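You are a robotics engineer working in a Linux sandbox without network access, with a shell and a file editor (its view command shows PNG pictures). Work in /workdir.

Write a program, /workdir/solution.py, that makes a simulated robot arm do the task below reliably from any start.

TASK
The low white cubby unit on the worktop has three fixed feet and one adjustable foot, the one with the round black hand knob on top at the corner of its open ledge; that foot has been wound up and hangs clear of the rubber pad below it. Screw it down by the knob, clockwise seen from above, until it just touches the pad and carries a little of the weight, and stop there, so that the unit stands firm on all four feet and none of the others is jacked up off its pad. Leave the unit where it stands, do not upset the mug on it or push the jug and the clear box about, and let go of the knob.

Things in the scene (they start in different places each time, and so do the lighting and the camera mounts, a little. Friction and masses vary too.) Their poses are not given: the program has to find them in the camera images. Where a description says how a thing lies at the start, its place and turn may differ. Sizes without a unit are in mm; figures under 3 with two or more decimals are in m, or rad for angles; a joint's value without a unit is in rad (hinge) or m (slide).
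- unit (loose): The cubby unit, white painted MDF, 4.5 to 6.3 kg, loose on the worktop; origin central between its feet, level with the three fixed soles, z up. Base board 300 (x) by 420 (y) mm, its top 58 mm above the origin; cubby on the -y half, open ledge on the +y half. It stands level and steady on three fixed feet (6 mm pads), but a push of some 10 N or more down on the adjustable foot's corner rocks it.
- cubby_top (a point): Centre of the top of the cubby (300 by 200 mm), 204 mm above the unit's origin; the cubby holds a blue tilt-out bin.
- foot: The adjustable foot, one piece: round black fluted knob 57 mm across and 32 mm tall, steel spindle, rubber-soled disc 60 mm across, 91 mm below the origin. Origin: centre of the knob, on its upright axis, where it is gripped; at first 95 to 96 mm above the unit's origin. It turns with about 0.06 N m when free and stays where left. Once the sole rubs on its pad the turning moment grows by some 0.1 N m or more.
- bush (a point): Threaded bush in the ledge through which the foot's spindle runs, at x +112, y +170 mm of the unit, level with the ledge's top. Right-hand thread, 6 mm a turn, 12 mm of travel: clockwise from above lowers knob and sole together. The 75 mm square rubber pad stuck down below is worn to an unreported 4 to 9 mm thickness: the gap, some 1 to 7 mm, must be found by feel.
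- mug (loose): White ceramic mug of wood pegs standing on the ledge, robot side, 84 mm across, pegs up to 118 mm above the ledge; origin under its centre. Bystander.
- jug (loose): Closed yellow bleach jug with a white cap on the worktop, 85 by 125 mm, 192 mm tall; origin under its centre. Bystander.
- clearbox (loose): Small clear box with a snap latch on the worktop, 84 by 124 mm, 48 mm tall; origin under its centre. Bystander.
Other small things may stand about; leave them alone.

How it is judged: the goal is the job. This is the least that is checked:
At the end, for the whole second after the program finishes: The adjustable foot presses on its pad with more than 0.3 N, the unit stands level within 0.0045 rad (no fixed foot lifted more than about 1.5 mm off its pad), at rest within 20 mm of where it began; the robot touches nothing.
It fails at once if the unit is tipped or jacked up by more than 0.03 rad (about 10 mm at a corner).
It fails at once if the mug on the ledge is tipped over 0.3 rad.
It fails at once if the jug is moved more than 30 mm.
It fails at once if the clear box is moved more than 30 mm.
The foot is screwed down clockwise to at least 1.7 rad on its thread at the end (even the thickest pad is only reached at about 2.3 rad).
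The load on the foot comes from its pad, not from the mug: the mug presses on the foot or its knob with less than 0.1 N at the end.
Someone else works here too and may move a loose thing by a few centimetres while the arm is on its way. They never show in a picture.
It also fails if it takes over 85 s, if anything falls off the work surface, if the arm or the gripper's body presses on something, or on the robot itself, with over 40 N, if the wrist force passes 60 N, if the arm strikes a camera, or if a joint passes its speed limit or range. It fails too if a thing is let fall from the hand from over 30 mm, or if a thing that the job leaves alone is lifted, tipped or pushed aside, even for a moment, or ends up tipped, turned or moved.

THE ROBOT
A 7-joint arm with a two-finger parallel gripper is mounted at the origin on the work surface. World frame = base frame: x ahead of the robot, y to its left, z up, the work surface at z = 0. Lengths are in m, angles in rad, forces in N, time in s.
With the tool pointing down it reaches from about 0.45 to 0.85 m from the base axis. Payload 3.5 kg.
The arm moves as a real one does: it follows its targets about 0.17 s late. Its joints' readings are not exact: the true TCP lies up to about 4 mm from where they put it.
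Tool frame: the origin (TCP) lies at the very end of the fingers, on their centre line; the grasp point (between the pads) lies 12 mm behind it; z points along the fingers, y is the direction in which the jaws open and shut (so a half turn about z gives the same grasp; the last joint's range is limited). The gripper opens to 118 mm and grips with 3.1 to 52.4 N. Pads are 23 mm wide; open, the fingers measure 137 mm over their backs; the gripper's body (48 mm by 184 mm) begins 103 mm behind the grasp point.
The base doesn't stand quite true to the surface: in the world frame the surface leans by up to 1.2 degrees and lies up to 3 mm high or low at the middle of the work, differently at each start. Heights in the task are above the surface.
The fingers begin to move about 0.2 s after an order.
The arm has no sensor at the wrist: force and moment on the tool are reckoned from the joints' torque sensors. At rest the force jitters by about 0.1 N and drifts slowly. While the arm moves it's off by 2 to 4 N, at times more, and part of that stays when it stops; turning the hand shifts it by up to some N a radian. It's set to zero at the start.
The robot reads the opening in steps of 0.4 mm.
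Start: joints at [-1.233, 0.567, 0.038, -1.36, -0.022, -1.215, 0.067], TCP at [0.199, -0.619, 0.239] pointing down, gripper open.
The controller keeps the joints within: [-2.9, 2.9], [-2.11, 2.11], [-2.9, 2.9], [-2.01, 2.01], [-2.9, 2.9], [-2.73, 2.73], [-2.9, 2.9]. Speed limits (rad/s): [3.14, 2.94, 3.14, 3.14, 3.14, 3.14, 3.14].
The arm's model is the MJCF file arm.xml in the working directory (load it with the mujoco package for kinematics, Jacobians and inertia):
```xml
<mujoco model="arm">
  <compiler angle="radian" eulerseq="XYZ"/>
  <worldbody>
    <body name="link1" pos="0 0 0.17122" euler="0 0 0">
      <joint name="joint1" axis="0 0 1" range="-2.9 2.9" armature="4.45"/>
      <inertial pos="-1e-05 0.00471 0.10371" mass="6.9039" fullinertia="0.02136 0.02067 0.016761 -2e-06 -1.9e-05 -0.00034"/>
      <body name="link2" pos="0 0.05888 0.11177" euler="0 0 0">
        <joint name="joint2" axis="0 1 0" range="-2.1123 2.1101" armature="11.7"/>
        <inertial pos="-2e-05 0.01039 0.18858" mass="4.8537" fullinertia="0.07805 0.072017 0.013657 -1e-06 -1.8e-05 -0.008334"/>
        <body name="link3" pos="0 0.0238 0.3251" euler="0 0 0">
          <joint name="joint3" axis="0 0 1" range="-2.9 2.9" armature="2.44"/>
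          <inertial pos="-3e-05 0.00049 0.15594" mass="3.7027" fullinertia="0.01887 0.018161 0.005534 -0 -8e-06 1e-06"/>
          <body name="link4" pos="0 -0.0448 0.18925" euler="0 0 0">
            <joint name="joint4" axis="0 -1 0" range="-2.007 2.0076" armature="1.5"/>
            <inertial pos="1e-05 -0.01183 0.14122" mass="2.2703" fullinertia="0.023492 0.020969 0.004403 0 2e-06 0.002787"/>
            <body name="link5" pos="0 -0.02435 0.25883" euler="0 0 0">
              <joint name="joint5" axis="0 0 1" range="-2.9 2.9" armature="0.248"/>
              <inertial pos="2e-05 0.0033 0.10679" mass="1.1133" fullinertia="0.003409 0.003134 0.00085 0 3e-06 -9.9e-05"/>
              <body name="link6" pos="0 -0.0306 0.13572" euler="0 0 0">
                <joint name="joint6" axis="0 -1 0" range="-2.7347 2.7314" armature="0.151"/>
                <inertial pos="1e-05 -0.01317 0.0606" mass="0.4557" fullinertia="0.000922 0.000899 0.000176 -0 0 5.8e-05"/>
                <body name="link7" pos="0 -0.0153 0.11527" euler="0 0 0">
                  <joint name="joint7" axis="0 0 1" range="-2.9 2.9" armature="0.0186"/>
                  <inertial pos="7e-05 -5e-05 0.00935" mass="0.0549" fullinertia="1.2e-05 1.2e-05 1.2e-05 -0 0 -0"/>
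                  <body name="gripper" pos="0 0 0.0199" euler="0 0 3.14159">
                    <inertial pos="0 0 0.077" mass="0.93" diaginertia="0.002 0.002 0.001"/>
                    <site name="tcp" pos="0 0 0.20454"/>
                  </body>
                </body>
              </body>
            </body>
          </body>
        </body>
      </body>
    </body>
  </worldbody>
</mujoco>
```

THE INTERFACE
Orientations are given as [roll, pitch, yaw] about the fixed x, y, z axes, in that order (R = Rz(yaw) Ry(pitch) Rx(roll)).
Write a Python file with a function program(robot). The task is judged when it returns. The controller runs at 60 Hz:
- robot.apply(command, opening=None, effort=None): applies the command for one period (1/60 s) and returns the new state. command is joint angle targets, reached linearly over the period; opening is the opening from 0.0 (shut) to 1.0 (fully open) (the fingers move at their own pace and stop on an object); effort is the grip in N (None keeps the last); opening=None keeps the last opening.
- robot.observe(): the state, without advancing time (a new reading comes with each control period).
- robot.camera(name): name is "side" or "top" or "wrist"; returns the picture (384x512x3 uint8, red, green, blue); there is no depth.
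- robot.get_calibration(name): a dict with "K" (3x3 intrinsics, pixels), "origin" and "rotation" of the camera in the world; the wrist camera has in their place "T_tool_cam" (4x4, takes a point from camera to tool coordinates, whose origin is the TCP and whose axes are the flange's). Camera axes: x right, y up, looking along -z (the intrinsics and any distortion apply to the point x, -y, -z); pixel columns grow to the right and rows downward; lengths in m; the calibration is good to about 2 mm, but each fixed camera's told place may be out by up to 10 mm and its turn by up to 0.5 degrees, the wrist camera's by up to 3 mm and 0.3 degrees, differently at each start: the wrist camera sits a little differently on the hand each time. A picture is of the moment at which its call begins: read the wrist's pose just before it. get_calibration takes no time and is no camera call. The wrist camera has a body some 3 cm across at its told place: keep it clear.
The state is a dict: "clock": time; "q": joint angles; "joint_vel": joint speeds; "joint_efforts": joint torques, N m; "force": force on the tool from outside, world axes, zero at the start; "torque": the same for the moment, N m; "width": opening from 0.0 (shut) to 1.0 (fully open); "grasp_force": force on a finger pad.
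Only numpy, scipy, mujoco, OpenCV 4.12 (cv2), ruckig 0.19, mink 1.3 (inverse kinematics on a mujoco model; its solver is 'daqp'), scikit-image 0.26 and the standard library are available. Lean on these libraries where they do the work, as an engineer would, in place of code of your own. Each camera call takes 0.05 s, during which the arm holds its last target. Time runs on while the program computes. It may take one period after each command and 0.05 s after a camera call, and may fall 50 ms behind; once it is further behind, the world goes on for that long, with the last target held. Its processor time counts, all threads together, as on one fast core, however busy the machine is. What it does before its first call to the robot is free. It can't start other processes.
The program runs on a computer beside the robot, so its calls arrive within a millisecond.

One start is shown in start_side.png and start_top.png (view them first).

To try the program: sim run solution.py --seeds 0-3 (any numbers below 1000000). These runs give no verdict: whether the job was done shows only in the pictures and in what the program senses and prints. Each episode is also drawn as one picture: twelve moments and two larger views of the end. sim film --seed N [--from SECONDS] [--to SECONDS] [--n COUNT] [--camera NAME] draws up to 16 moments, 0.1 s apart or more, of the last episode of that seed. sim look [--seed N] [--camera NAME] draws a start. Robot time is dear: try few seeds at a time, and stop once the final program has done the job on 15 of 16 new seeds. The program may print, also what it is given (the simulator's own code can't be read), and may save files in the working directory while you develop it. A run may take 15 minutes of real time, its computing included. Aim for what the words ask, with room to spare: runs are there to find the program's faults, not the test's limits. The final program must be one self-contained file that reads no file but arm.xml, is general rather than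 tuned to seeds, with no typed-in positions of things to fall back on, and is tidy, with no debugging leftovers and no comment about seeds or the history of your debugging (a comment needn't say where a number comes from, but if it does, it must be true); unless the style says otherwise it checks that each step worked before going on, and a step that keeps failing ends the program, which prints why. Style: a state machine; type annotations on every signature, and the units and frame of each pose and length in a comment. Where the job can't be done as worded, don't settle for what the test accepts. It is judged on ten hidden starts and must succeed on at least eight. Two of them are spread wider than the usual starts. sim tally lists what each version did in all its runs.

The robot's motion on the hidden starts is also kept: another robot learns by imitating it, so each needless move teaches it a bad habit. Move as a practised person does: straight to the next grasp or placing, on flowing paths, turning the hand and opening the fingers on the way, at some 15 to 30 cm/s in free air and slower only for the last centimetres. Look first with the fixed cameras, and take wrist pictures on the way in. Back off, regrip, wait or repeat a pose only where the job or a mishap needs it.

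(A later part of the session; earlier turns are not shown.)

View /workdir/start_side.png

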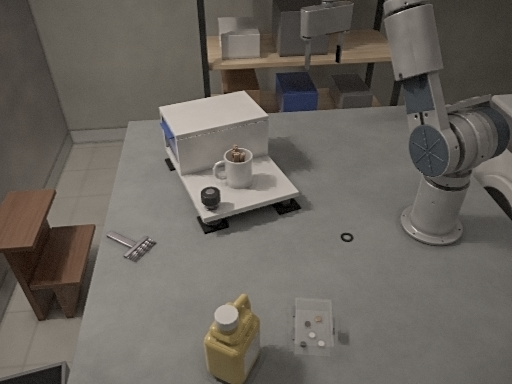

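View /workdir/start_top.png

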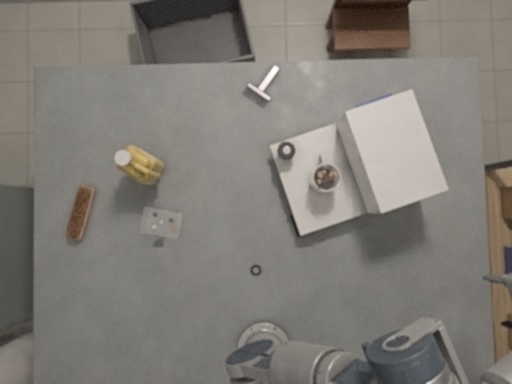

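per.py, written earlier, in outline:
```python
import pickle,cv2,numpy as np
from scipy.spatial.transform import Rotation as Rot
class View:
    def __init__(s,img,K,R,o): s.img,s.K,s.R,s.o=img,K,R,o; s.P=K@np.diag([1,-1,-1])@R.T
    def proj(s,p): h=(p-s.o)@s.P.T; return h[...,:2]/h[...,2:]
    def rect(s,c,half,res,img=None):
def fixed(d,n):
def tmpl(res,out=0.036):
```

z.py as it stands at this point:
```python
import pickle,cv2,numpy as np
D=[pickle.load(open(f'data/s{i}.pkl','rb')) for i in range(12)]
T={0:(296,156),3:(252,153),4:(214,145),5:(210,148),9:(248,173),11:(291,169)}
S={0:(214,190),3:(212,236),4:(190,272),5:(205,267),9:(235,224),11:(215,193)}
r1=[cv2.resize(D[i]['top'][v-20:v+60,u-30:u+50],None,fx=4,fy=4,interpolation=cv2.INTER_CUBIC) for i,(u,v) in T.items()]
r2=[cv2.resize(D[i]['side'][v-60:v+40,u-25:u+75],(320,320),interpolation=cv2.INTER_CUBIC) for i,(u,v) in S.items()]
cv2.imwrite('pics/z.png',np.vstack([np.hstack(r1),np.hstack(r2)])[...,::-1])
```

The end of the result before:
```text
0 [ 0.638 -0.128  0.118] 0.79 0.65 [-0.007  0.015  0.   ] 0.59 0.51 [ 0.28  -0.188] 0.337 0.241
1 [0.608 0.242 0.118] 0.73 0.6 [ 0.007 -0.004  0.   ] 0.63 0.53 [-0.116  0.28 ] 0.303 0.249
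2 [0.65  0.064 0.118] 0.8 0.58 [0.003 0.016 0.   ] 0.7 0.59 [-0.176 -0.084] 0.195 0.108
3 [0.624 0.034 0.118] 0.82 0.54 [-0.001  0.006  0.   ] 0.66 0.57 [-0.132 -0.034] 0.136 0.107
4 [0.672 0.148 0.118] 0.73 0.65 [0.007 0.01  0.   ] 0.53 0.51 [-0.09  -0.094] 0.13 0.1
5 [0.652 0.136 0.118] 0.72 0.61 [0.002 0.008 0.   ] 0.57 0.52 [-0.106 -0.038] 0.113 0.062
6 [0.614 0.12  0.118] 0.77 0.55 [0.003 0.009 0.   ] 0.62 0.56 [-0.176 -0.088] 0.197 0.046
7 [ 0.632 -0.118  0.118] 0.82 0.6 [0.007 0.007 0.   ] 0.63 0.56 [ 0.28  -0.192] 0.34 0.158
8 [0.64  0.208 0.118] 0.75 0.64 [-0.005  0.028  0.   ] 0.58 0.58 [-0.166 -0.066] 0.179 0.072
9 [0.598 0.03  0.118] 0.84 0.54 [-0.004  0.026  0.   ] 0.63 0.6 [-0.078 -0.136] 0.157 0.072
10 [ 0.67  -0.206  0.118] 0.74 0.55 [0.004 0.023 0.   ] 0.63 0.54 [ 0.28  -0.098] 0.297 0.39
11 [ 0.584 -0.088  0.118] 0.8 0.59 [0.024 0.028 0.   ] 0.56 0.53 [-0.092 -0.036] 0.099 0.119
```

```bash
cd /workdir; cat > lib.py <<'E'
import numpy as np, mujoco, mink, cv2, pickle, time
from ruckig import Ruckig, InputParameter, OutputParameter, Synchronization
from scipy.spatial.transform import Rotation as Rot
from per import *
DT=1/60
model=mujoco.MjModel.from_xml_path('arm.xml')
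def down(yaw): return Rot.from_euler('xyz',[np.pi,0,yaw]).as_matrix()
class Kin:
    def __init__(s):
        s.c=mink.Configuration(model); s.t=mink.FrameTask('tcp','site',1,1); 
        s.p=mink.PostureTask(model,cost=np.array([0,0,.02,0,0,0,0]))
    def fk(s,q):
        s.c.update(q); return s.c.get_transform_frame_to_world('tcp','site').as_matrix()
    def ik(s,q,p,R,n=2):
        s.c.update(q); s.p.set_target(q)
        s.t.set_target(mink.SE3.from_rotation_and_translation(mink.SO3.from_matrix(R),p))
        for _ in range(n): s.c.integrate_inplace(mink.solve_ik(s.c,[s.t,s.p],1,'daqp',damping=1e-8,limits=[]),1)
        return s.c.q.copy()
class Run:
    def __init__(s,robot):
        s.r=robot; s.k=Kin(); s.s=robot.observe(); s.q=s.s['q'].copy(); T=s.k.fk(s.q)
        s.x=np.r_[T[:3,3],np.arctan2(T[1,0],T[0,0])]; s.log=[]; s.pics=[]; s.tag=''; s.op=1; s.eff=15
        s.cal=robot.get_calibration('wrist')
    def step(s,x):
        s.x=np.array(x); s.q=s.k.ik(s.q,s.x[:3],down(s.x[3])); s.s=s.r.apply(s.q,s.op,s.eff)
        s.log.append(dict(s.s,x=s.x.copy(),qc=s.q.copy(),tag=s.tag))
    def move(s,x,v=.25,w=1.5,a=.6):
        o=Ruckig(4,DT); i=InputParameter(4); out=OutputParameter(4)
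        i.current_position=s.x; i.target_position=x; i.max_velocity=[v,v,v,w]; i.max_acceleration=[a,a,a,4]; i.max_jerk=[4,4,4,20]; i.synchronization=Synchronization.Phase
        while True:
            r=o.update(i,out); out.pass_to_input(i); s.step(out.new_position)
            if int(r)!=0: break
    def wait(s,t):
        for _ in range(int(t*60)): s.step(s.x)
    def snap(s):
        st=s.r.observe(); T=s.k.fk(st['q']); im=s.r.camera('wrist'); C=T@s.cal['T_tool_cam']
        s.pics.append(dict(img=im,T=T,s=st,tag=s.tag)); return View(im,s.cal['K'],C[:3,:3],C[:3,3])
    def yaw_for(s,p,q7):
        q=s.q.copy()
        for f in np.linspace(0,1,15): q=s.k.ik(q,s.x[:3]*(1-f)+f*p,down(s.x[3]))
        return s.x[3]+q[6]-q7
    def save(s,name):
        pickle.dump(dict(log=s.log,pics=s.pics,cal=s.cal),open(f'data/{name}.pkl','wb'))
E
cat > e1.py <<'E'
import sys; sys.path.insert(0,'/workdir')
from lib import *
def program(robot):
    d={'top':robot.camera('top'),'ctop':robot.get_calibration('top')}
    k,s,_=find(fixed(d,'top'),np.array([.55,0,.1175]),.5,.002); name=f'e1_{int(k[1]*1000)}'
    R=Run(robot); R.snap(); print(R.x,k,name)
    yaw=R.yaw_for(k,-2.75)
    R.move(np.r_[R.x[:2],.28,R.x[3]]); R.op=.66
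    R.move(np.r_[k[:2],.28,yaw]); R.wait(.4)
    for z in (.28,.2,.15):
        R.move(np.r_[k[:2],z,yaw]); R.wait(.4); v=R.snap()
        k2,s,_=find(v,k,.06,.0005); print(z,k2,s,R.s['q'],R.s['force']); k=k2
    for dy in (1.5,3,4.5):
        R.move(np.r_[k[:2],z,yaw-dy],w=1); R.wait(.4); v=R.snap()
        k2,s,_=find(v,k,.06,.0005); print(dy,k2,s,R.s['force'],R.s['torque'])
    R.save(name)
E
sim run e1.py --seeds 11
```

```text
seed 11: ran (16.0 s)
  peaks (forces smoothed over 0.04 s; joint_speed as a share of its limit): {'wrist_N': 0.98, 'joint_speed': 0.35}
  printed:
    [ 0.19876149 -0.61857159  0.23775162 -1.25987712] [ 0.584  -0.088   0.1175] e1_-88
    0.28 [ 0.5995 -0.087   0.1175] 0.6238592267036438 [-0.12063155  0.42869872  0.03861809 -1.4780972  -0.0168077  -1.23511178
     -2.75944295] [0.21030119 1.7371767  0.97824833]
    0.2 [ 0.5995 -0.087   0.1175] 0.6462767124176025 [-0.11599174  0.51798112  0.0385707  -1.55068233 -0.02173596 -1.07248018
     -2.75167809] [-0.57182051  1.58668888  1.74596591]
    0.15 [ 0.599  -0.087   0.1175] 0.6712160110473633 [-0.11598268  0.56929368  0.03865068 -1.60841434 -0.02537471 -0.96403885
     -2.74851307] [-1.33334975  2.56329374  1.62702817]
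    1.5 [ 0.5975 -0.0885  0.1175] 0.5278406143188477 [1.03072477 2.53387738 1.55360595] [ 0.03404038  0.0083888  -0.04000511]
    3 [ 0.5965 -0.0895  0.1175] 0.5409542918205261 [ 1.98668155 -0.10425942  1.65484919] [ 0.00747219 -0.05168241 -0.00301572]
    4.5 [ 0.5965 -0.087   0.1175] 0.6835633516311646 [-0.98479945 -0.04170318  1.67668801] [-0.08246709 -0.01966941 -0.05700956]
seed 11 drawn, picture: /workdir/pics/film_13_11.png
1 run
```

```bash
cd /workdir; cat > v1.py <<'E'
import pickle,cv2,numpy as np,sys
d=pickle.load(open(sys.argv[1],'rb')); P=[p['img'] for p in d['pics']][int(sys.argv[2]):][:12]
while len(P)%3: P.append(P[0]*0)
cv2.imwrite('pics/z.png',np.vstack([np.hstack(P[i:i+3]) for i in range(0,len(P),3)])[...,::-1])
E
python v1.py data/e1_-88.pkl 1; python -c "import matplotlib; print(matplotlib.__version__)"
```

View /workdir/pics/z.png

```text
Traceback (most recent call last):
  File "<string>", line 1, in <module>
    import matplotlib; print(matplotlib.__version__)
    ^^^^^^^^^^^^^^^^^
ModuleNotFoundError: No module named 'matplotlib'
```

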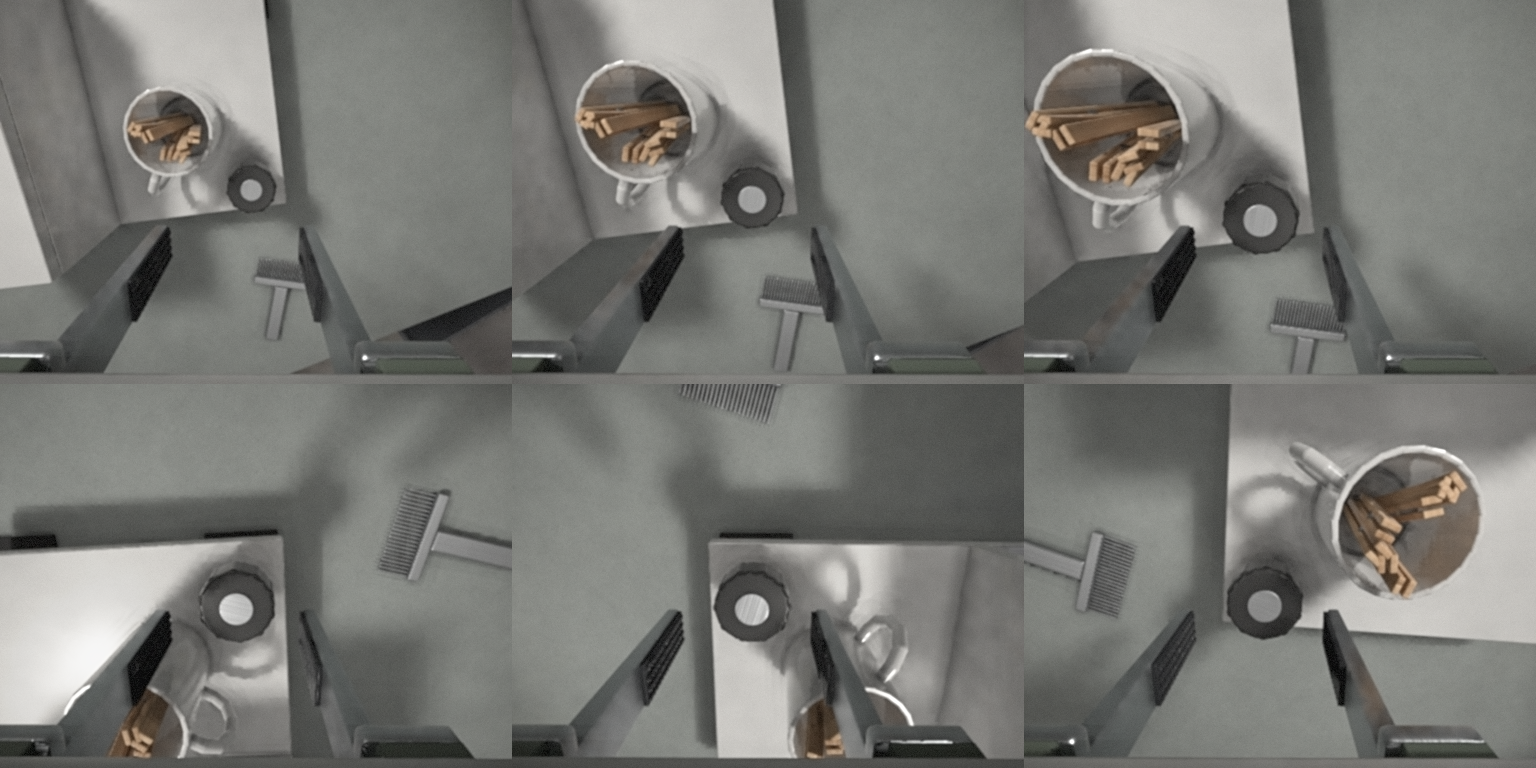

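```bash
cd /workdir; cat >> per.py <<'E'
def cap(v,k):
    res=.00025; g=cv2.cvtColor(v.rect(k,.022,res),cv2.COLOR_RGB2GRAY).astype('f4'); n=g.shape[0]//2
    y,x=np.mgrid[-n:n+1,-n:n+1]*res; r=np.hypot(x,y)
    lo=np.median(g[(r>.017)&(r<.021)]); hi=np.median(g[r<.008])
    m=((g>(lo+hi)/2)&(r<.018)).astype('u1'); c=max(cv2.findContours(m,cv2.RETR_EXTERNAL,cv2.CHAIN_APPROX_NONE)[0],key=len)
    (a,b),ax,_=cv2.fitEllipse(c)
    return k+[(a-n)*res,(b-n)*res,0],np.array(ax)*res
E
cat > plot.py <<'E'
import cv2,numpy as np
COL=[(0,0,220),(0,150,0),(220,0,0),(0,140,200),(150,0,150),(100,100,100),(0,0,0)]
def plot(panels,fn='pics/p.png',W=1500,H=190):
    out=[]
    for name,t,Y in panels:
        Y=np.array(Y,float).reshape(len(t),-1); im=np.full((H,W,3),255,'u1'); lo,hi=np.nanmin(Y),np.nanmax(Y)+1e-9
        X=lambda a:60+(a-t.min())/(t.max()-t.min())*(W-70); Z=lambda a:H-18-(a-lo)/(hi-lo)*(H-30)
        for v in np.linspace(lo,hi,5):
            cv2.line(im,(60,int(Z(v))),(W,int(Z(v))),(225,)*3); cv2.putText(im,f'{v:.3g}',(0,int(Z(v))+4),0,.4,(0,0,0))
        for v in np.arange(np.ceil(t.min()),t.max(),1):
            cv2.line(im,(int(X(v)),0),(int(X(v)),H),(225,)*3); cv2.putText(im,f'{v:.0f}',(int(X(v)),H-3),0,.4,(0,0,0))
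        for j in range(Y.shape[1]): cv2.polylines(im,[np.c_[X(t),Z(Y[:,j])].astype('i4')],False,COL[j%7],1,cv2.LINE_AA)
        cv2.putText(im,name,(70,14),0,.5,(0,0,0)); out.append(im)
    cv2.imwrite(fn,np.vstack(out))
if __name__=='__main__':
    import sys,pickle
    from lib import Kin
    L=pickle.load(open(sys.argv[1],'rb'))['log']; t0=float(sys.argv[2]); L=[l for l in L if l['clock']>t0]
    g=lambda k:np.array([l[k] for l in L]); t=g('clock'); k=Kin()
    P=np.array([k.fk(q)[:3,3] for q in g('q')]); Pc=np.array([k.fk(q)[:3,3] for q in g('qc')])
    plot([('q7',t,np.c_[g('q')[:,6],g('qc')[:,6]]),('F',t,g('force')),('Mxy',t,g('torque')[:,:2]),('Mz, tau7',t,np.c_[g('torque')[:,2],g('joint_efforts')[:,6]]),('width mm, grasp',t,np.c_[g('width')*118-57,g('grasp_force')].clip(-5,40)),('p-pc mm',t,((P-Pc)*1000).clip(-3,3)),('pc mm',t,((Pc-Pc[len(t)//2])*1000).clip(-8,8))])
E
cat > e2.py <<'E'
import sys; sys.path.insert(0,'/workdir')
from lib import *
def program(robot):
    d={'top':robot.camera('top'),'ctop':robot.get_calibration('top')}
    k,s,_=find(fixed(d,'top'),np.array([.55,0,.1175]),.5,.002); name=f'e2_{int(k[1]*1000)}'
    R=Run(robot); R.snap(); print(R.x,k,name)
    yaw=R.yaw_for(k,-2.75)
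    R.move(np.r_[R.x[:2],.28,R.x[3]]); R.op=.62
    R.move(np.r_[k[:2],.28,yaw-np.pi]); R.wait(.3); v=R.snap();k=find(v,k,.06,.001)[0]; print(cap(v,k))
    R.move(np.r_[k[:2],.135,yaw-np.pi]); R.wait(.4); v=R.snap(); a=cap(v,find(v,k,.06,.001)[0])
    R.move(np.r_[k[:2],.135,yaw]); R.wait(.4); v=R.snap(); b=cap(v,find(v,k,.06,.001)[0]); print(a,b)
    k=(a[0]+b[0])/2
    R.move(np.r_[k[:2],.135,yaw]);R.move(np.r_[k[:2],.0975,yaw],v=.1); R.wait(.5); R.snap(); side=robot.camera('side'); cv2.imwrite('pics/side.png',side[...,::-1])
    R.op=0; R.eff=15; R.wait(1.5); R.snap()
    R.move(np.r_[k[:2],.0975-5.5*.006/6.283,yaw-5.5],w=.8); R.wait(.7); R.snap()
    R.op=.62; R.wait(1); R.snap(); R.move(R.x+[0,0,.06,0])
    R.save(name)
E
sim run e2.py --seeds 11; python plot.py data/e2_-88.pkl 11; python v1.py data/e2_-88.pkl 2
```

View /workdir/pics/p.png

View /workdir/pics/z.png

View /workdir/pics/side.png

```text
seed 11: ran (22.9 s)
  peaks (forces smoothed over 0.04 s; joint_speed as a share of its limit): {'wrist_N': 19.95, 'joint_speed': 0.48}
  printed:
    [ 0.19876149 -0.61857159  0.23775162 -1.25987712] [ 0.584  -0.088   0.1175] e2_-88
    (array([ 0.59419888, -0.08790566,  0.1175    ]), array([0.02356871, 0.02418878]))
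    (array([ 0.59449335, -0.08734414,  0.1175    ]), array([0.02338972, 0.02408998])) (array([ 0.59971888, -0.08799231,  0.1175    ]), array([0.02336176, 0.02431825]))
seed 11 drawn, picture: /workdir/pics/film_14_11.png
1 run
```

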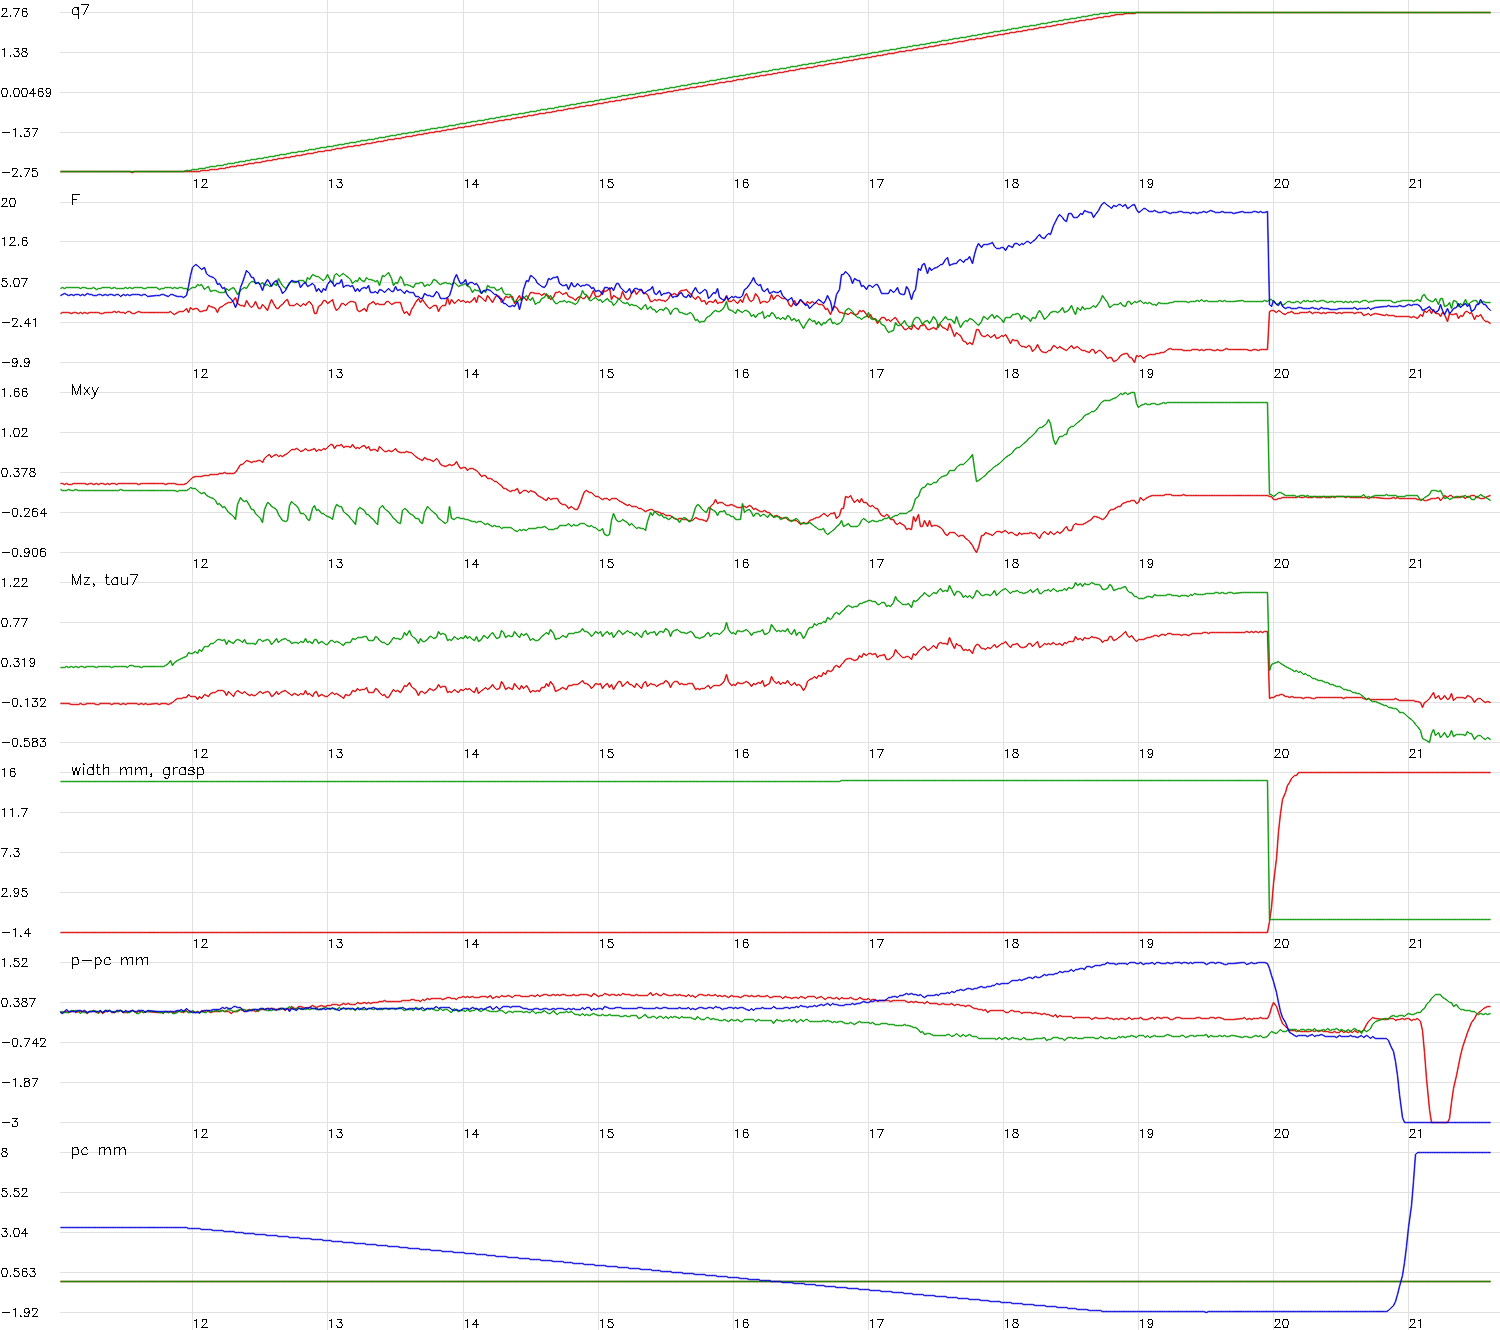

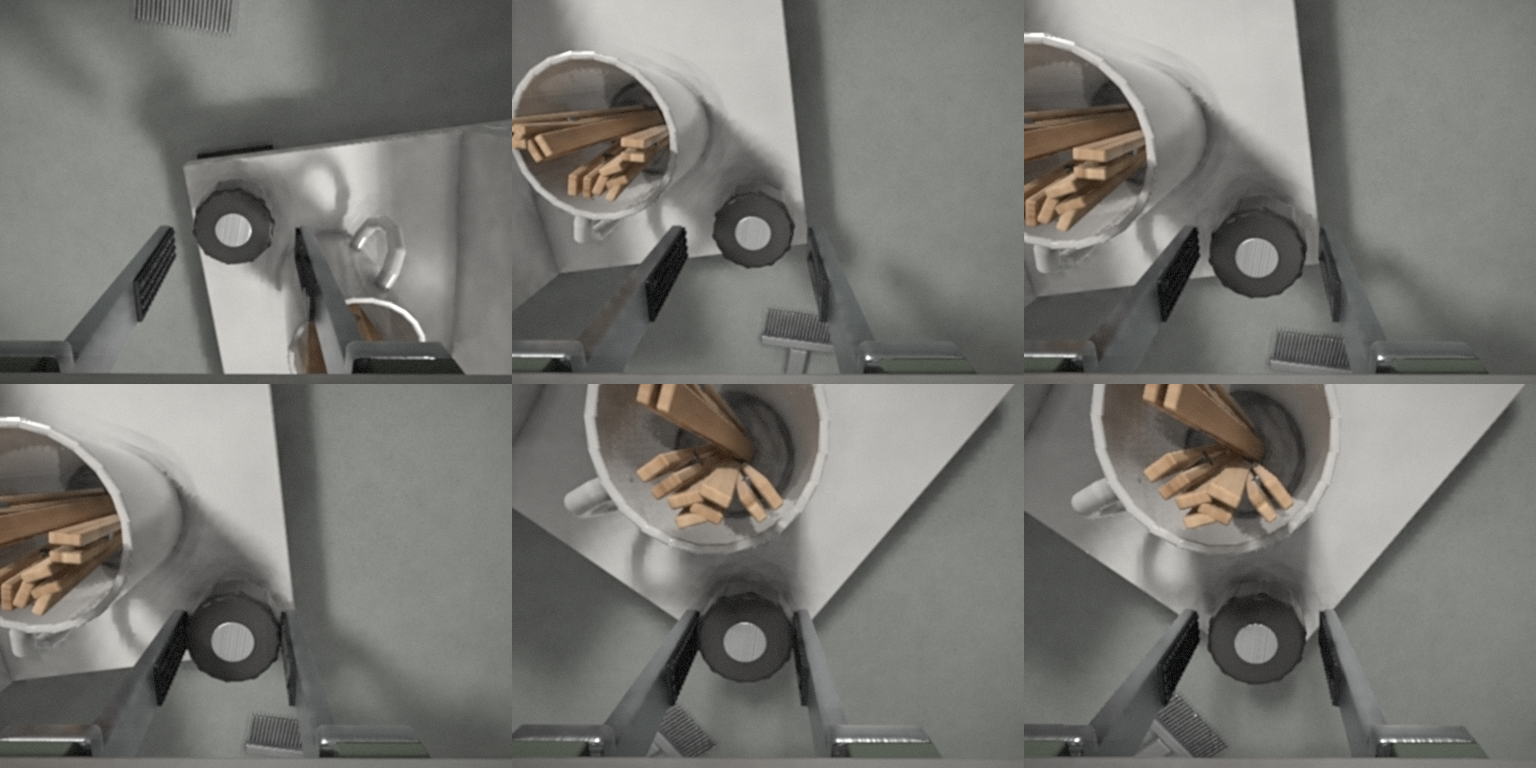

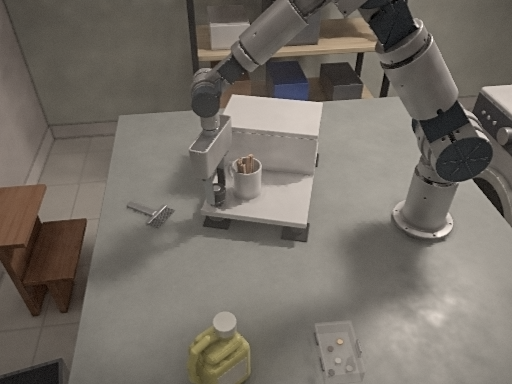

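```bash
cd /workdir; cat > z.py <<'E'
import pickle,cv2,numpy as np
from per import *
D=[pickle.load(open(f'data/s{i}.pkl','rb')) for i in range(12)]
rows=[]
for i in range(0,12,2):
    d=D[i];C=d['cwrist']['T_tool_cam']; v=View(d['wrist'],d['cwrist']['K'],C[:3,:3],C[:3,3]); r=[]
    print(d['cwrist']['K'].ravel().round(1),C[:3].round(4).ravel())
    for sg,u0 in((-1,68),(1,310)):
        im=cv2.resize(d['wrist'][215:335,u0:u0+80],None,fx=4,fy=4,interpolation=cv2.INTER_CUBIC); im=np.clip(im*1.8,0,255).astype('u1')
        for x in(-.0115,.0115):
            for z in (0,-.04):
                p=(v.proj(np.array([x,sg*.059,z]))-[u0,215]+.5)*4; cv2.circle(im,tuple(p.astype(int)),2,(255,0,0),-1)
        r.append(im)
    rows.append(np.hstack(r))
cv2.imwrite('pics/z.png',np.vstack([np.hstack(rows[:3]),np.hstack(rows[3:])])[...,::-1])
from plot import plot
L=pickle.load(open('data/e2_-88.pkl','rb'))['log']; g=lambda k:np.array([l[k] for l in L]); t=g('clock')
a=(t>11.5)&(t<19); b=(t>5)&(t<12); c=(t>15.5)&(t<18)
plot([('Mz',t[a],g('torque')[a,2]),('Mz zoom',t[c],g('torque')[c,2]),('free Mz',t[b],g('torque')[b,2]),('free q7',t[b],g('q')[b,6]),('F',t[b],g('force')[b]),('w',t[b],g('width')[b]*118)])
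E
python z.py
```

View /workdir/pics/z.png

View /workdir/pics/p.png

```text
[326.5   0.  256.6   0.  326.5 190.4   0.    0.    1. ] [ 5.000e-04  9.627e-01  2.705e-01  8.250e-02  1.000e+00 -5.000e-04
  0.000e+00  1.410e-02  2.000e-04  2.705e-01 -9.627e-01 -1.841e-01]
[326.5   0.  256.6   0.  326.5 190.4   0.    0.    1. ] [ 5.000e-04  9.627e-01  2.705e-01  8.250e-02  1.000e+00 -5.000e-04
  0.000e+00  1.410e-02  2.000e-04  2.705e-01 -9.627e-01 -1.841e-01]
[326.5   0.  256.6   0.  326.5 190.4   0.    0.    1. ] [ 5.000e-04  9.627e-01  2.705e-01  8.250e-02  1.000e+00 -5.000e-04
  0.000e+00  1.410e-02  2.000e-04  2.705e-01 -9.627e-01 -1.841e-01]
[326.5   0.  256.6   0.  326.5 190.4   0.    0.    1. ] [ 5.000e-04  9.627e-01  2.705e-01  8.250e-02  1.000e+00 -5.000e-04
  0.000e+00  1.410e-02  2.000e-04  2.705e-01 -9.627e-01 -1.841e-01]
[326.5   0.  256.6   0.  326.5 190.4   0.    0.    1. ] [ 5.000e-04  9.627e-01  2.705e-01  8.250e-02  1.000e+00 -5.000e-04
  0.000e+00  1.410e-02  2.000e-04  2.705e-01 -9.627e-01 -1.841e-01]
[326.5   0.  256.6   0.  326.5 190.4   0.    0.    1. ] [ 5.000e-04  9.627e-01  2.705e-01  8.250e-02  1.000e+00 -5.000e-04
  0.000e+00  1.410e-02  2.000e-04  2.705e-01 -9.627e-01 -1.841e-01]
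```

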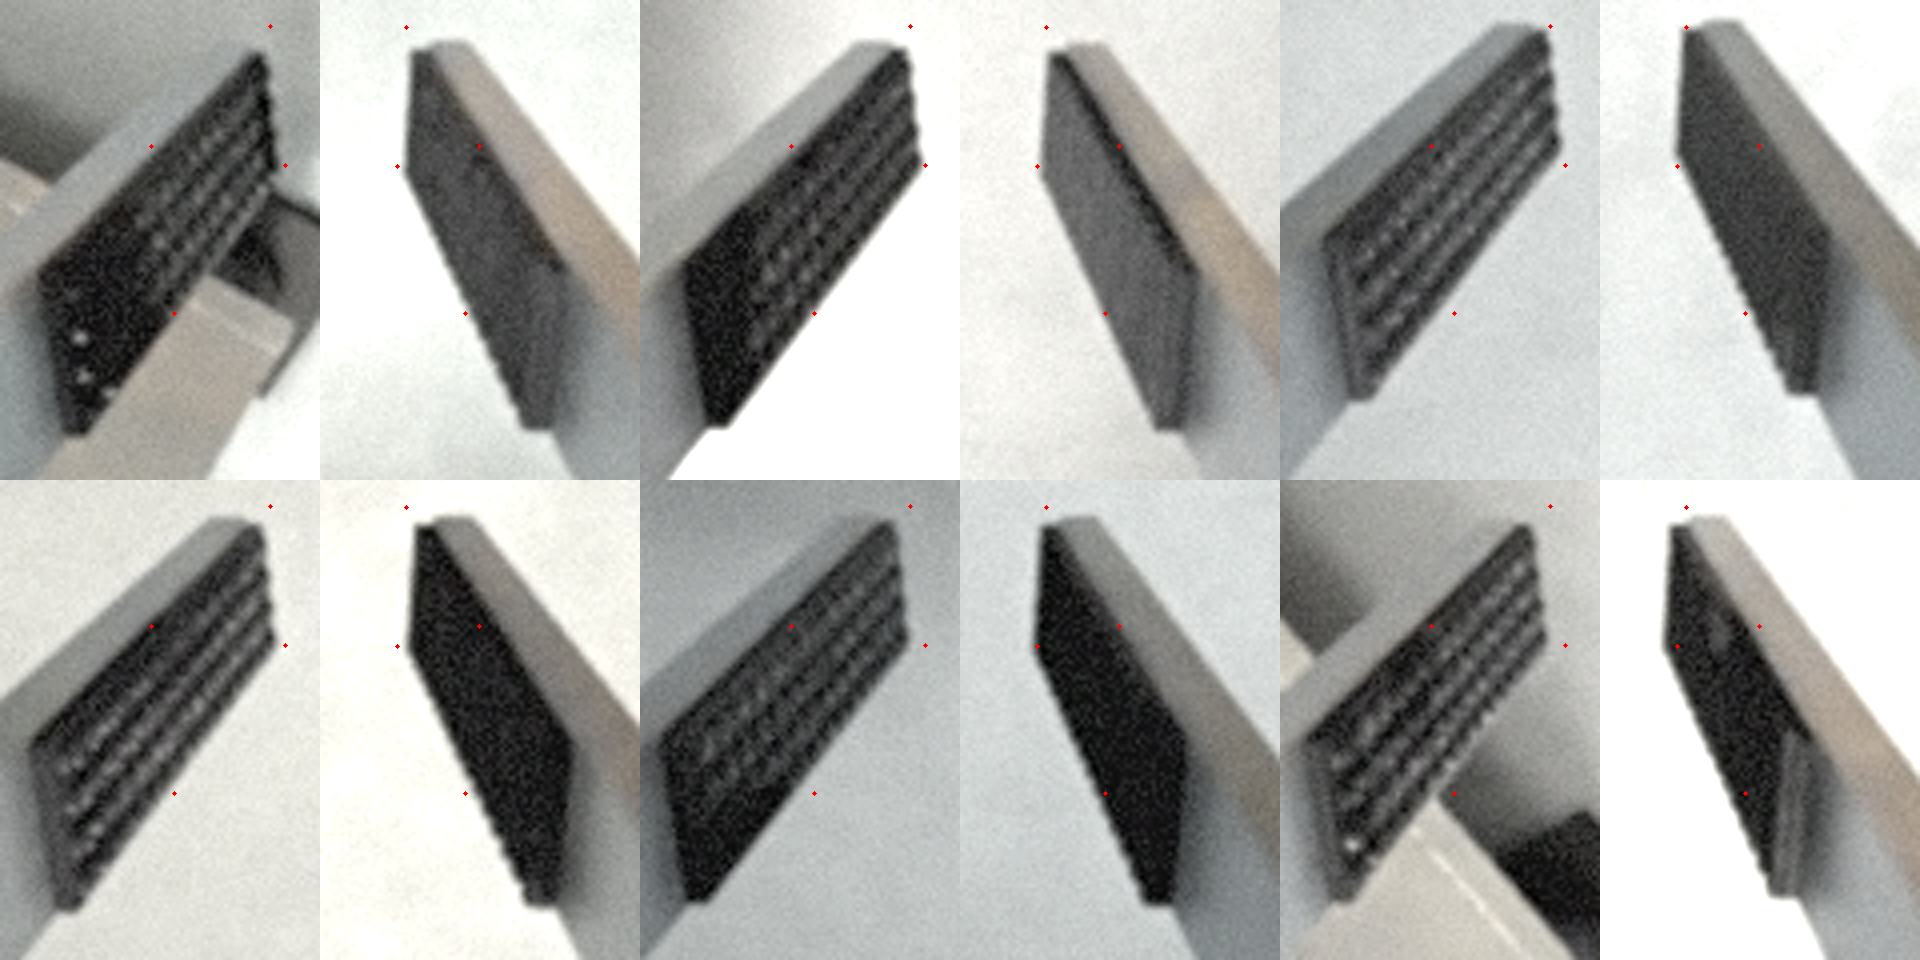

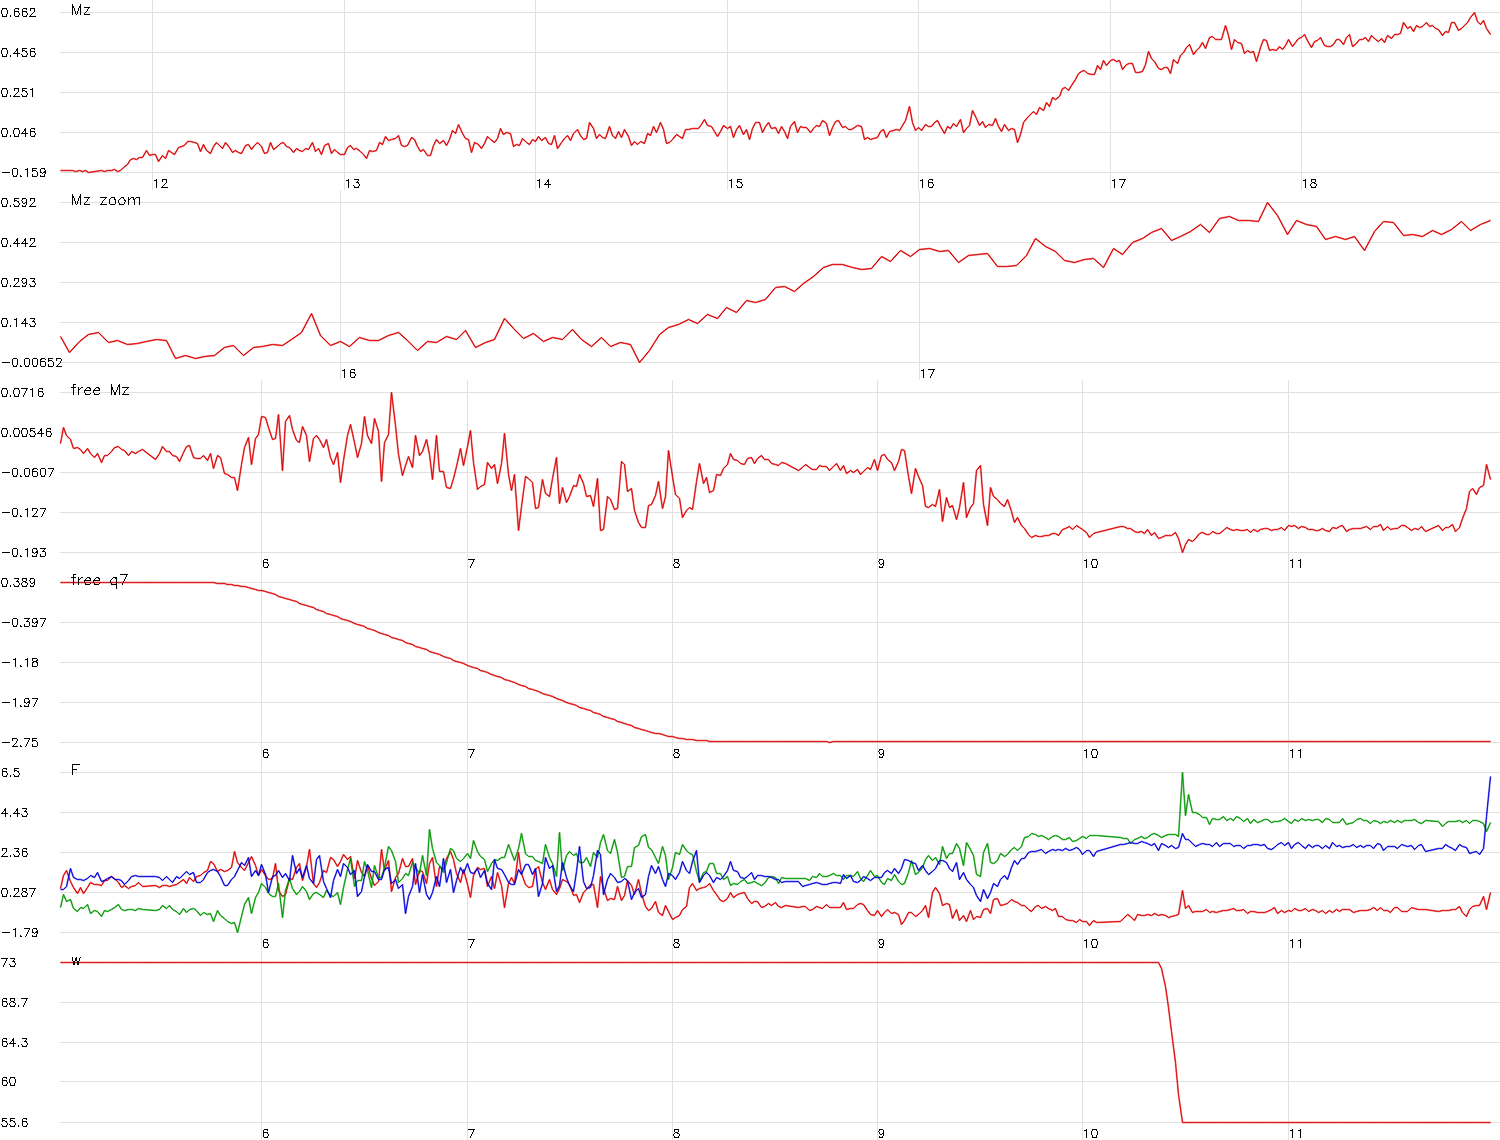

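```bash
cd /workdir; mkdir -p looks; time (for s in $(seq 20 99); do sim look --seed $s --camera top >/dev/null; mv pics/look_$s*.png looks/top_$s.png; done); ls pics
cat > z.py <<'E'
from per import *
d=pickle.load(open('data/s2.pkl','rb')); out=[]
for s in range(20,100):
    d['top']=cv2.imread(f'looks/top_{s}.png')[...,::-1].copy(); v=fixed(d,'top')
    k,sc,s2=find(v,np.array([.55,0,.1175]),.5,.002)
    im=v.rect(k+[-.06,-.04,.01],.12,.00125)[::-1,::-1].transpose(1,0,2).copy(); cv2.putText(im,f'{s} {sc:.2f} {s2:.2f}',(0,188),0,.45,(255,0,0)); out.append(im)
    print(s,k[:2].round(2),end='; ')
cv2.imwrite('pics/z.png',np.vstack([np.hstack(out[i:i+10]) for i in range(0,80,10)])[...,::-1])
E
python z.py
```

View /workdir/pics/z.png

```text
film_13_11.png
film_14_11.png
look_1.png
look_10.png
look_11.png
look_12.png
look_13.png
look_14.png
look_15.png
look_16.png
look_17.png
look_18.png
look_19.png
look_2.png
look_20.png
look_21.png
look_22.png
look_23.png
look_24.png
look_25.png
look_26.png
look_27.png
look_28.png
look_29.png
look_3.png
look_30.png
look_31.png
look_32.png
look_33.png
look_34.png
look_35.png
look_36.png
look_37.png
look_38.png
look_39.png
look_4.png
look_40.png
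look_41.png
look_42.png
look_43.png
look_44.png
look_45.png
look_46.png
look_47.png
look_48.png
look_49.png
look_5.png
look_50.png
look_51.png
look_52.png
look_53.png
look_54.png
look_55.png
look_56.png
look_57.png
look_58.png
look_59.png
look_6.png
look_60.png
look_61.png
look_62.png
look_63.png
look_64.png
look_65.png
look_66.png
look_67.png
look_68.png
look_69.png
look_7.png
look_70.png
look_71.png
look_72.png
look_73.png
look_74.png
look_75.png
look_76.png
look_77.png
look_78.png
look_79.png
look_8.png
look_80.png
look_81.png
look_82.png
look_83.png
look_84.png
look_85.png
look_86.png
look_87.png
look_88.png
look_9.png
m_side.png
m_top.png
p.png
side.png
w.png
z.png
mv: cannot stat 'pics/look_20*.png': No such file or directory
mv: cannot stat 'pics/look_21*.png': No such file or directory
mv: cannot stat 'pics/look_22*.png': No such file or directory
mv: cannot stat 'pics/look_23*.png': No such file or directory
mv: cannot stat 'pics/look_24*.png': No such file or directory
mv: cannot stat 'pics/look_25*.png': No such file or directory
mv: cannot stat 'pics/look_26*.png': No such file or directory
mv: cannot stat 'pics/look_27*.png': No such file or directory
mv: cannot stat 'pics/look_28*.png': No such file or directory
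mv: cannot stat 'pics/look_29*.png': No such file or directory
mv: cannot stat 'pics/look_30*.png': No such file or directory
mv: cannot stat 'pics/look_31*.png': No such file or directory
mv: cannot stat 'pics/look_32*.png': No such file or directory
mv: cannot stat 'pics/look_33*.png': No such file or directory
mv: cannot stat 'pics/look_34*.png': No such file or directory
mv: cannot stat 'pics/look_35*.png': No such file or directory
mv: cannot stat 'pics/look_36*.png': No such file or directory
mv: cannot stat 'pics/look_37*.png': No such file or directory
mv: cannot stat 'pics/look_38*.png': No such file or directory
mv: cannot stat 'pics/look_39*.png': No such file or directory
mv: cannot stat 'pics/look_40*.png': No such file or directory
mv: cannot stat 'pics/look_41*.png': No such file or directory
mv: cannot stat 'pics/look_42*.png': No such file or directory
mv: cannot stat 'pics/look_43*.png': No such file or directory
mv: cannot stat 'pics/look_44*.png': No such file or directory
mv: cannot stat 'pics/look_45*.png': No such file or directory
mv: cannot stat 'pics/look_46*.png': No such file or directory
mv: cannot stat 'pics/look_47*.png': No such file or directory
mv: cannot stat 'pics/look_48*.png': No such file or directory
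mv: cannot stat 'pics/look_49*.png': No such file or directory
mv: cannot stat 'pics/look_50*.png': No such file or directory
mv: cannot stat 'pics/look_51*.png': No such file or directory
mv: cannot stat 'pics/look_52*.png': No such file or directory
mv: cannot stat 'pics/look_53*.png': No such file or directory
mv: cannot stat 'pics/look_54*.png': No such file or directory
mv: cannot stat 'pics/look_55*.png': No such file or directory
mv: cannot stat 'pics/look_56*.png': No such file or directory
mv: cannot stat 'pics/look_57*.png': No such file or directory
mv: cannot stat 'pics/look_58*.png': No such file or directory
mv: cannot stat 'pics/look_59*.png': No such file or directory
mv: cannot stat 'pics/look_60*.png': No such file or directory
mv: cannot stat 'pics/look_61*.png': No such file or directory
mv: cannot stat 'pics/look_62*.png': No such file or directory
mv: cannot stat 'pics/look_63*.png': No such file or directory
mv: cannot stat 'pics/look_64*.png': No such file or directory
mv: cannot stat 'pics/look_65*.png': No such file or directory
mv: cannot stat 'pics/look_66*.png': No such file or directory
mv: cannot stat 'pics/look_67*.png': No such file or directory
mv: cannot stat 'pics/look_68*.png': No such file or directory
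mv: cannot stat 'pics/look_69*.png': No such file or directory
mv: cannot stat 'pics/look_70*.png': No such file or directory
mv: cannot stat 'pics/look_71*.png': No such file or directory
mv: cannot stat 'pics/look_72*.png': No such file or directory
mv: cannot stat 'pics/look_73*.png': No such file or directory
mv: cannot stat 'pics/look_74*.png': No such file or directory
mv: cannot stat 'pics/look_75*.png': No such file or directory
mv: cannot stat 'pics/look_76*.png': No such file or directory
mv: cannot stat 'pics/look_77*.png': No such file or directory
mv: cannot stat 'pics/look_78*.png': No such file or directory
mv: cannot stat 'pics/look_79*.png': No such file or directory
mv: cannot stat 'pics/look_80*.png': No such file or directory
mv: cannot stat 'pics/look_81*.png': No such file or directory
mv: cannot stat 'pics/look_82*.png': No such file or directory
mv: cannot stat 'pics/look_83*.png': No such file or directory
mv: cannot stat 'pics/look_84*.png': No such file or directory
mv: cannot stat 'pics/look_85*.png': No such file or directory
mv: cannot stat 'pics/look_86*.png': No such file or directory
mv: cannot stat 'pics/look_87*.png': No such file or directory
mv: cannot stat 'pics/look_88*.png': No such file or directory
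mv: cannot stat 'pics/look_89*.png': No such file or directory
mv: cannot stat 'pics/look_90*.png': No such file or directory
mv: cannot stat 'pics/look_91*.png': No such file or directory
mv: cannot stat 'pics/look_92*.png': No such file or directory
mv: cannot stat 'pics/look_93*.png': No such file or directory
mv: cannot stat 'pics/look_94*.png': No such file or directory
mv: cannot stat 'pics/look_95*.png': No such file or directory
mv: cannot stat 'pics/look_96*.png': No such file or directory
mv: cannot stat 'pics/look_97*.png': No such file or directory
mv: cannot stat 'pics/look_98*.png': No such file or directory
mv: cannot stat 'pics/look_99*.png': No such file or directory

real	2m16.505s
user	0m2.232s
sys	0m0.611s
[ WARN:0@0.272] global loadsave.cpp:275 findDecoder imread_('looks/top_20.png'): can't open/read file: check file path/integrity
Traceback (most recent call last):
  File "/workdir/z.py", line 4, in <module>
    d['top']=cv2.imread(f'looks/top_{s}.png')[...,::-1].copy(); v=fixed(d,'top')
             ~~~~~~~~~~~~~~~~~~~~~~~~~~~~~~~~^^^^^^^^^^
TypeError: 'NoneType' object is not subscriptable
```

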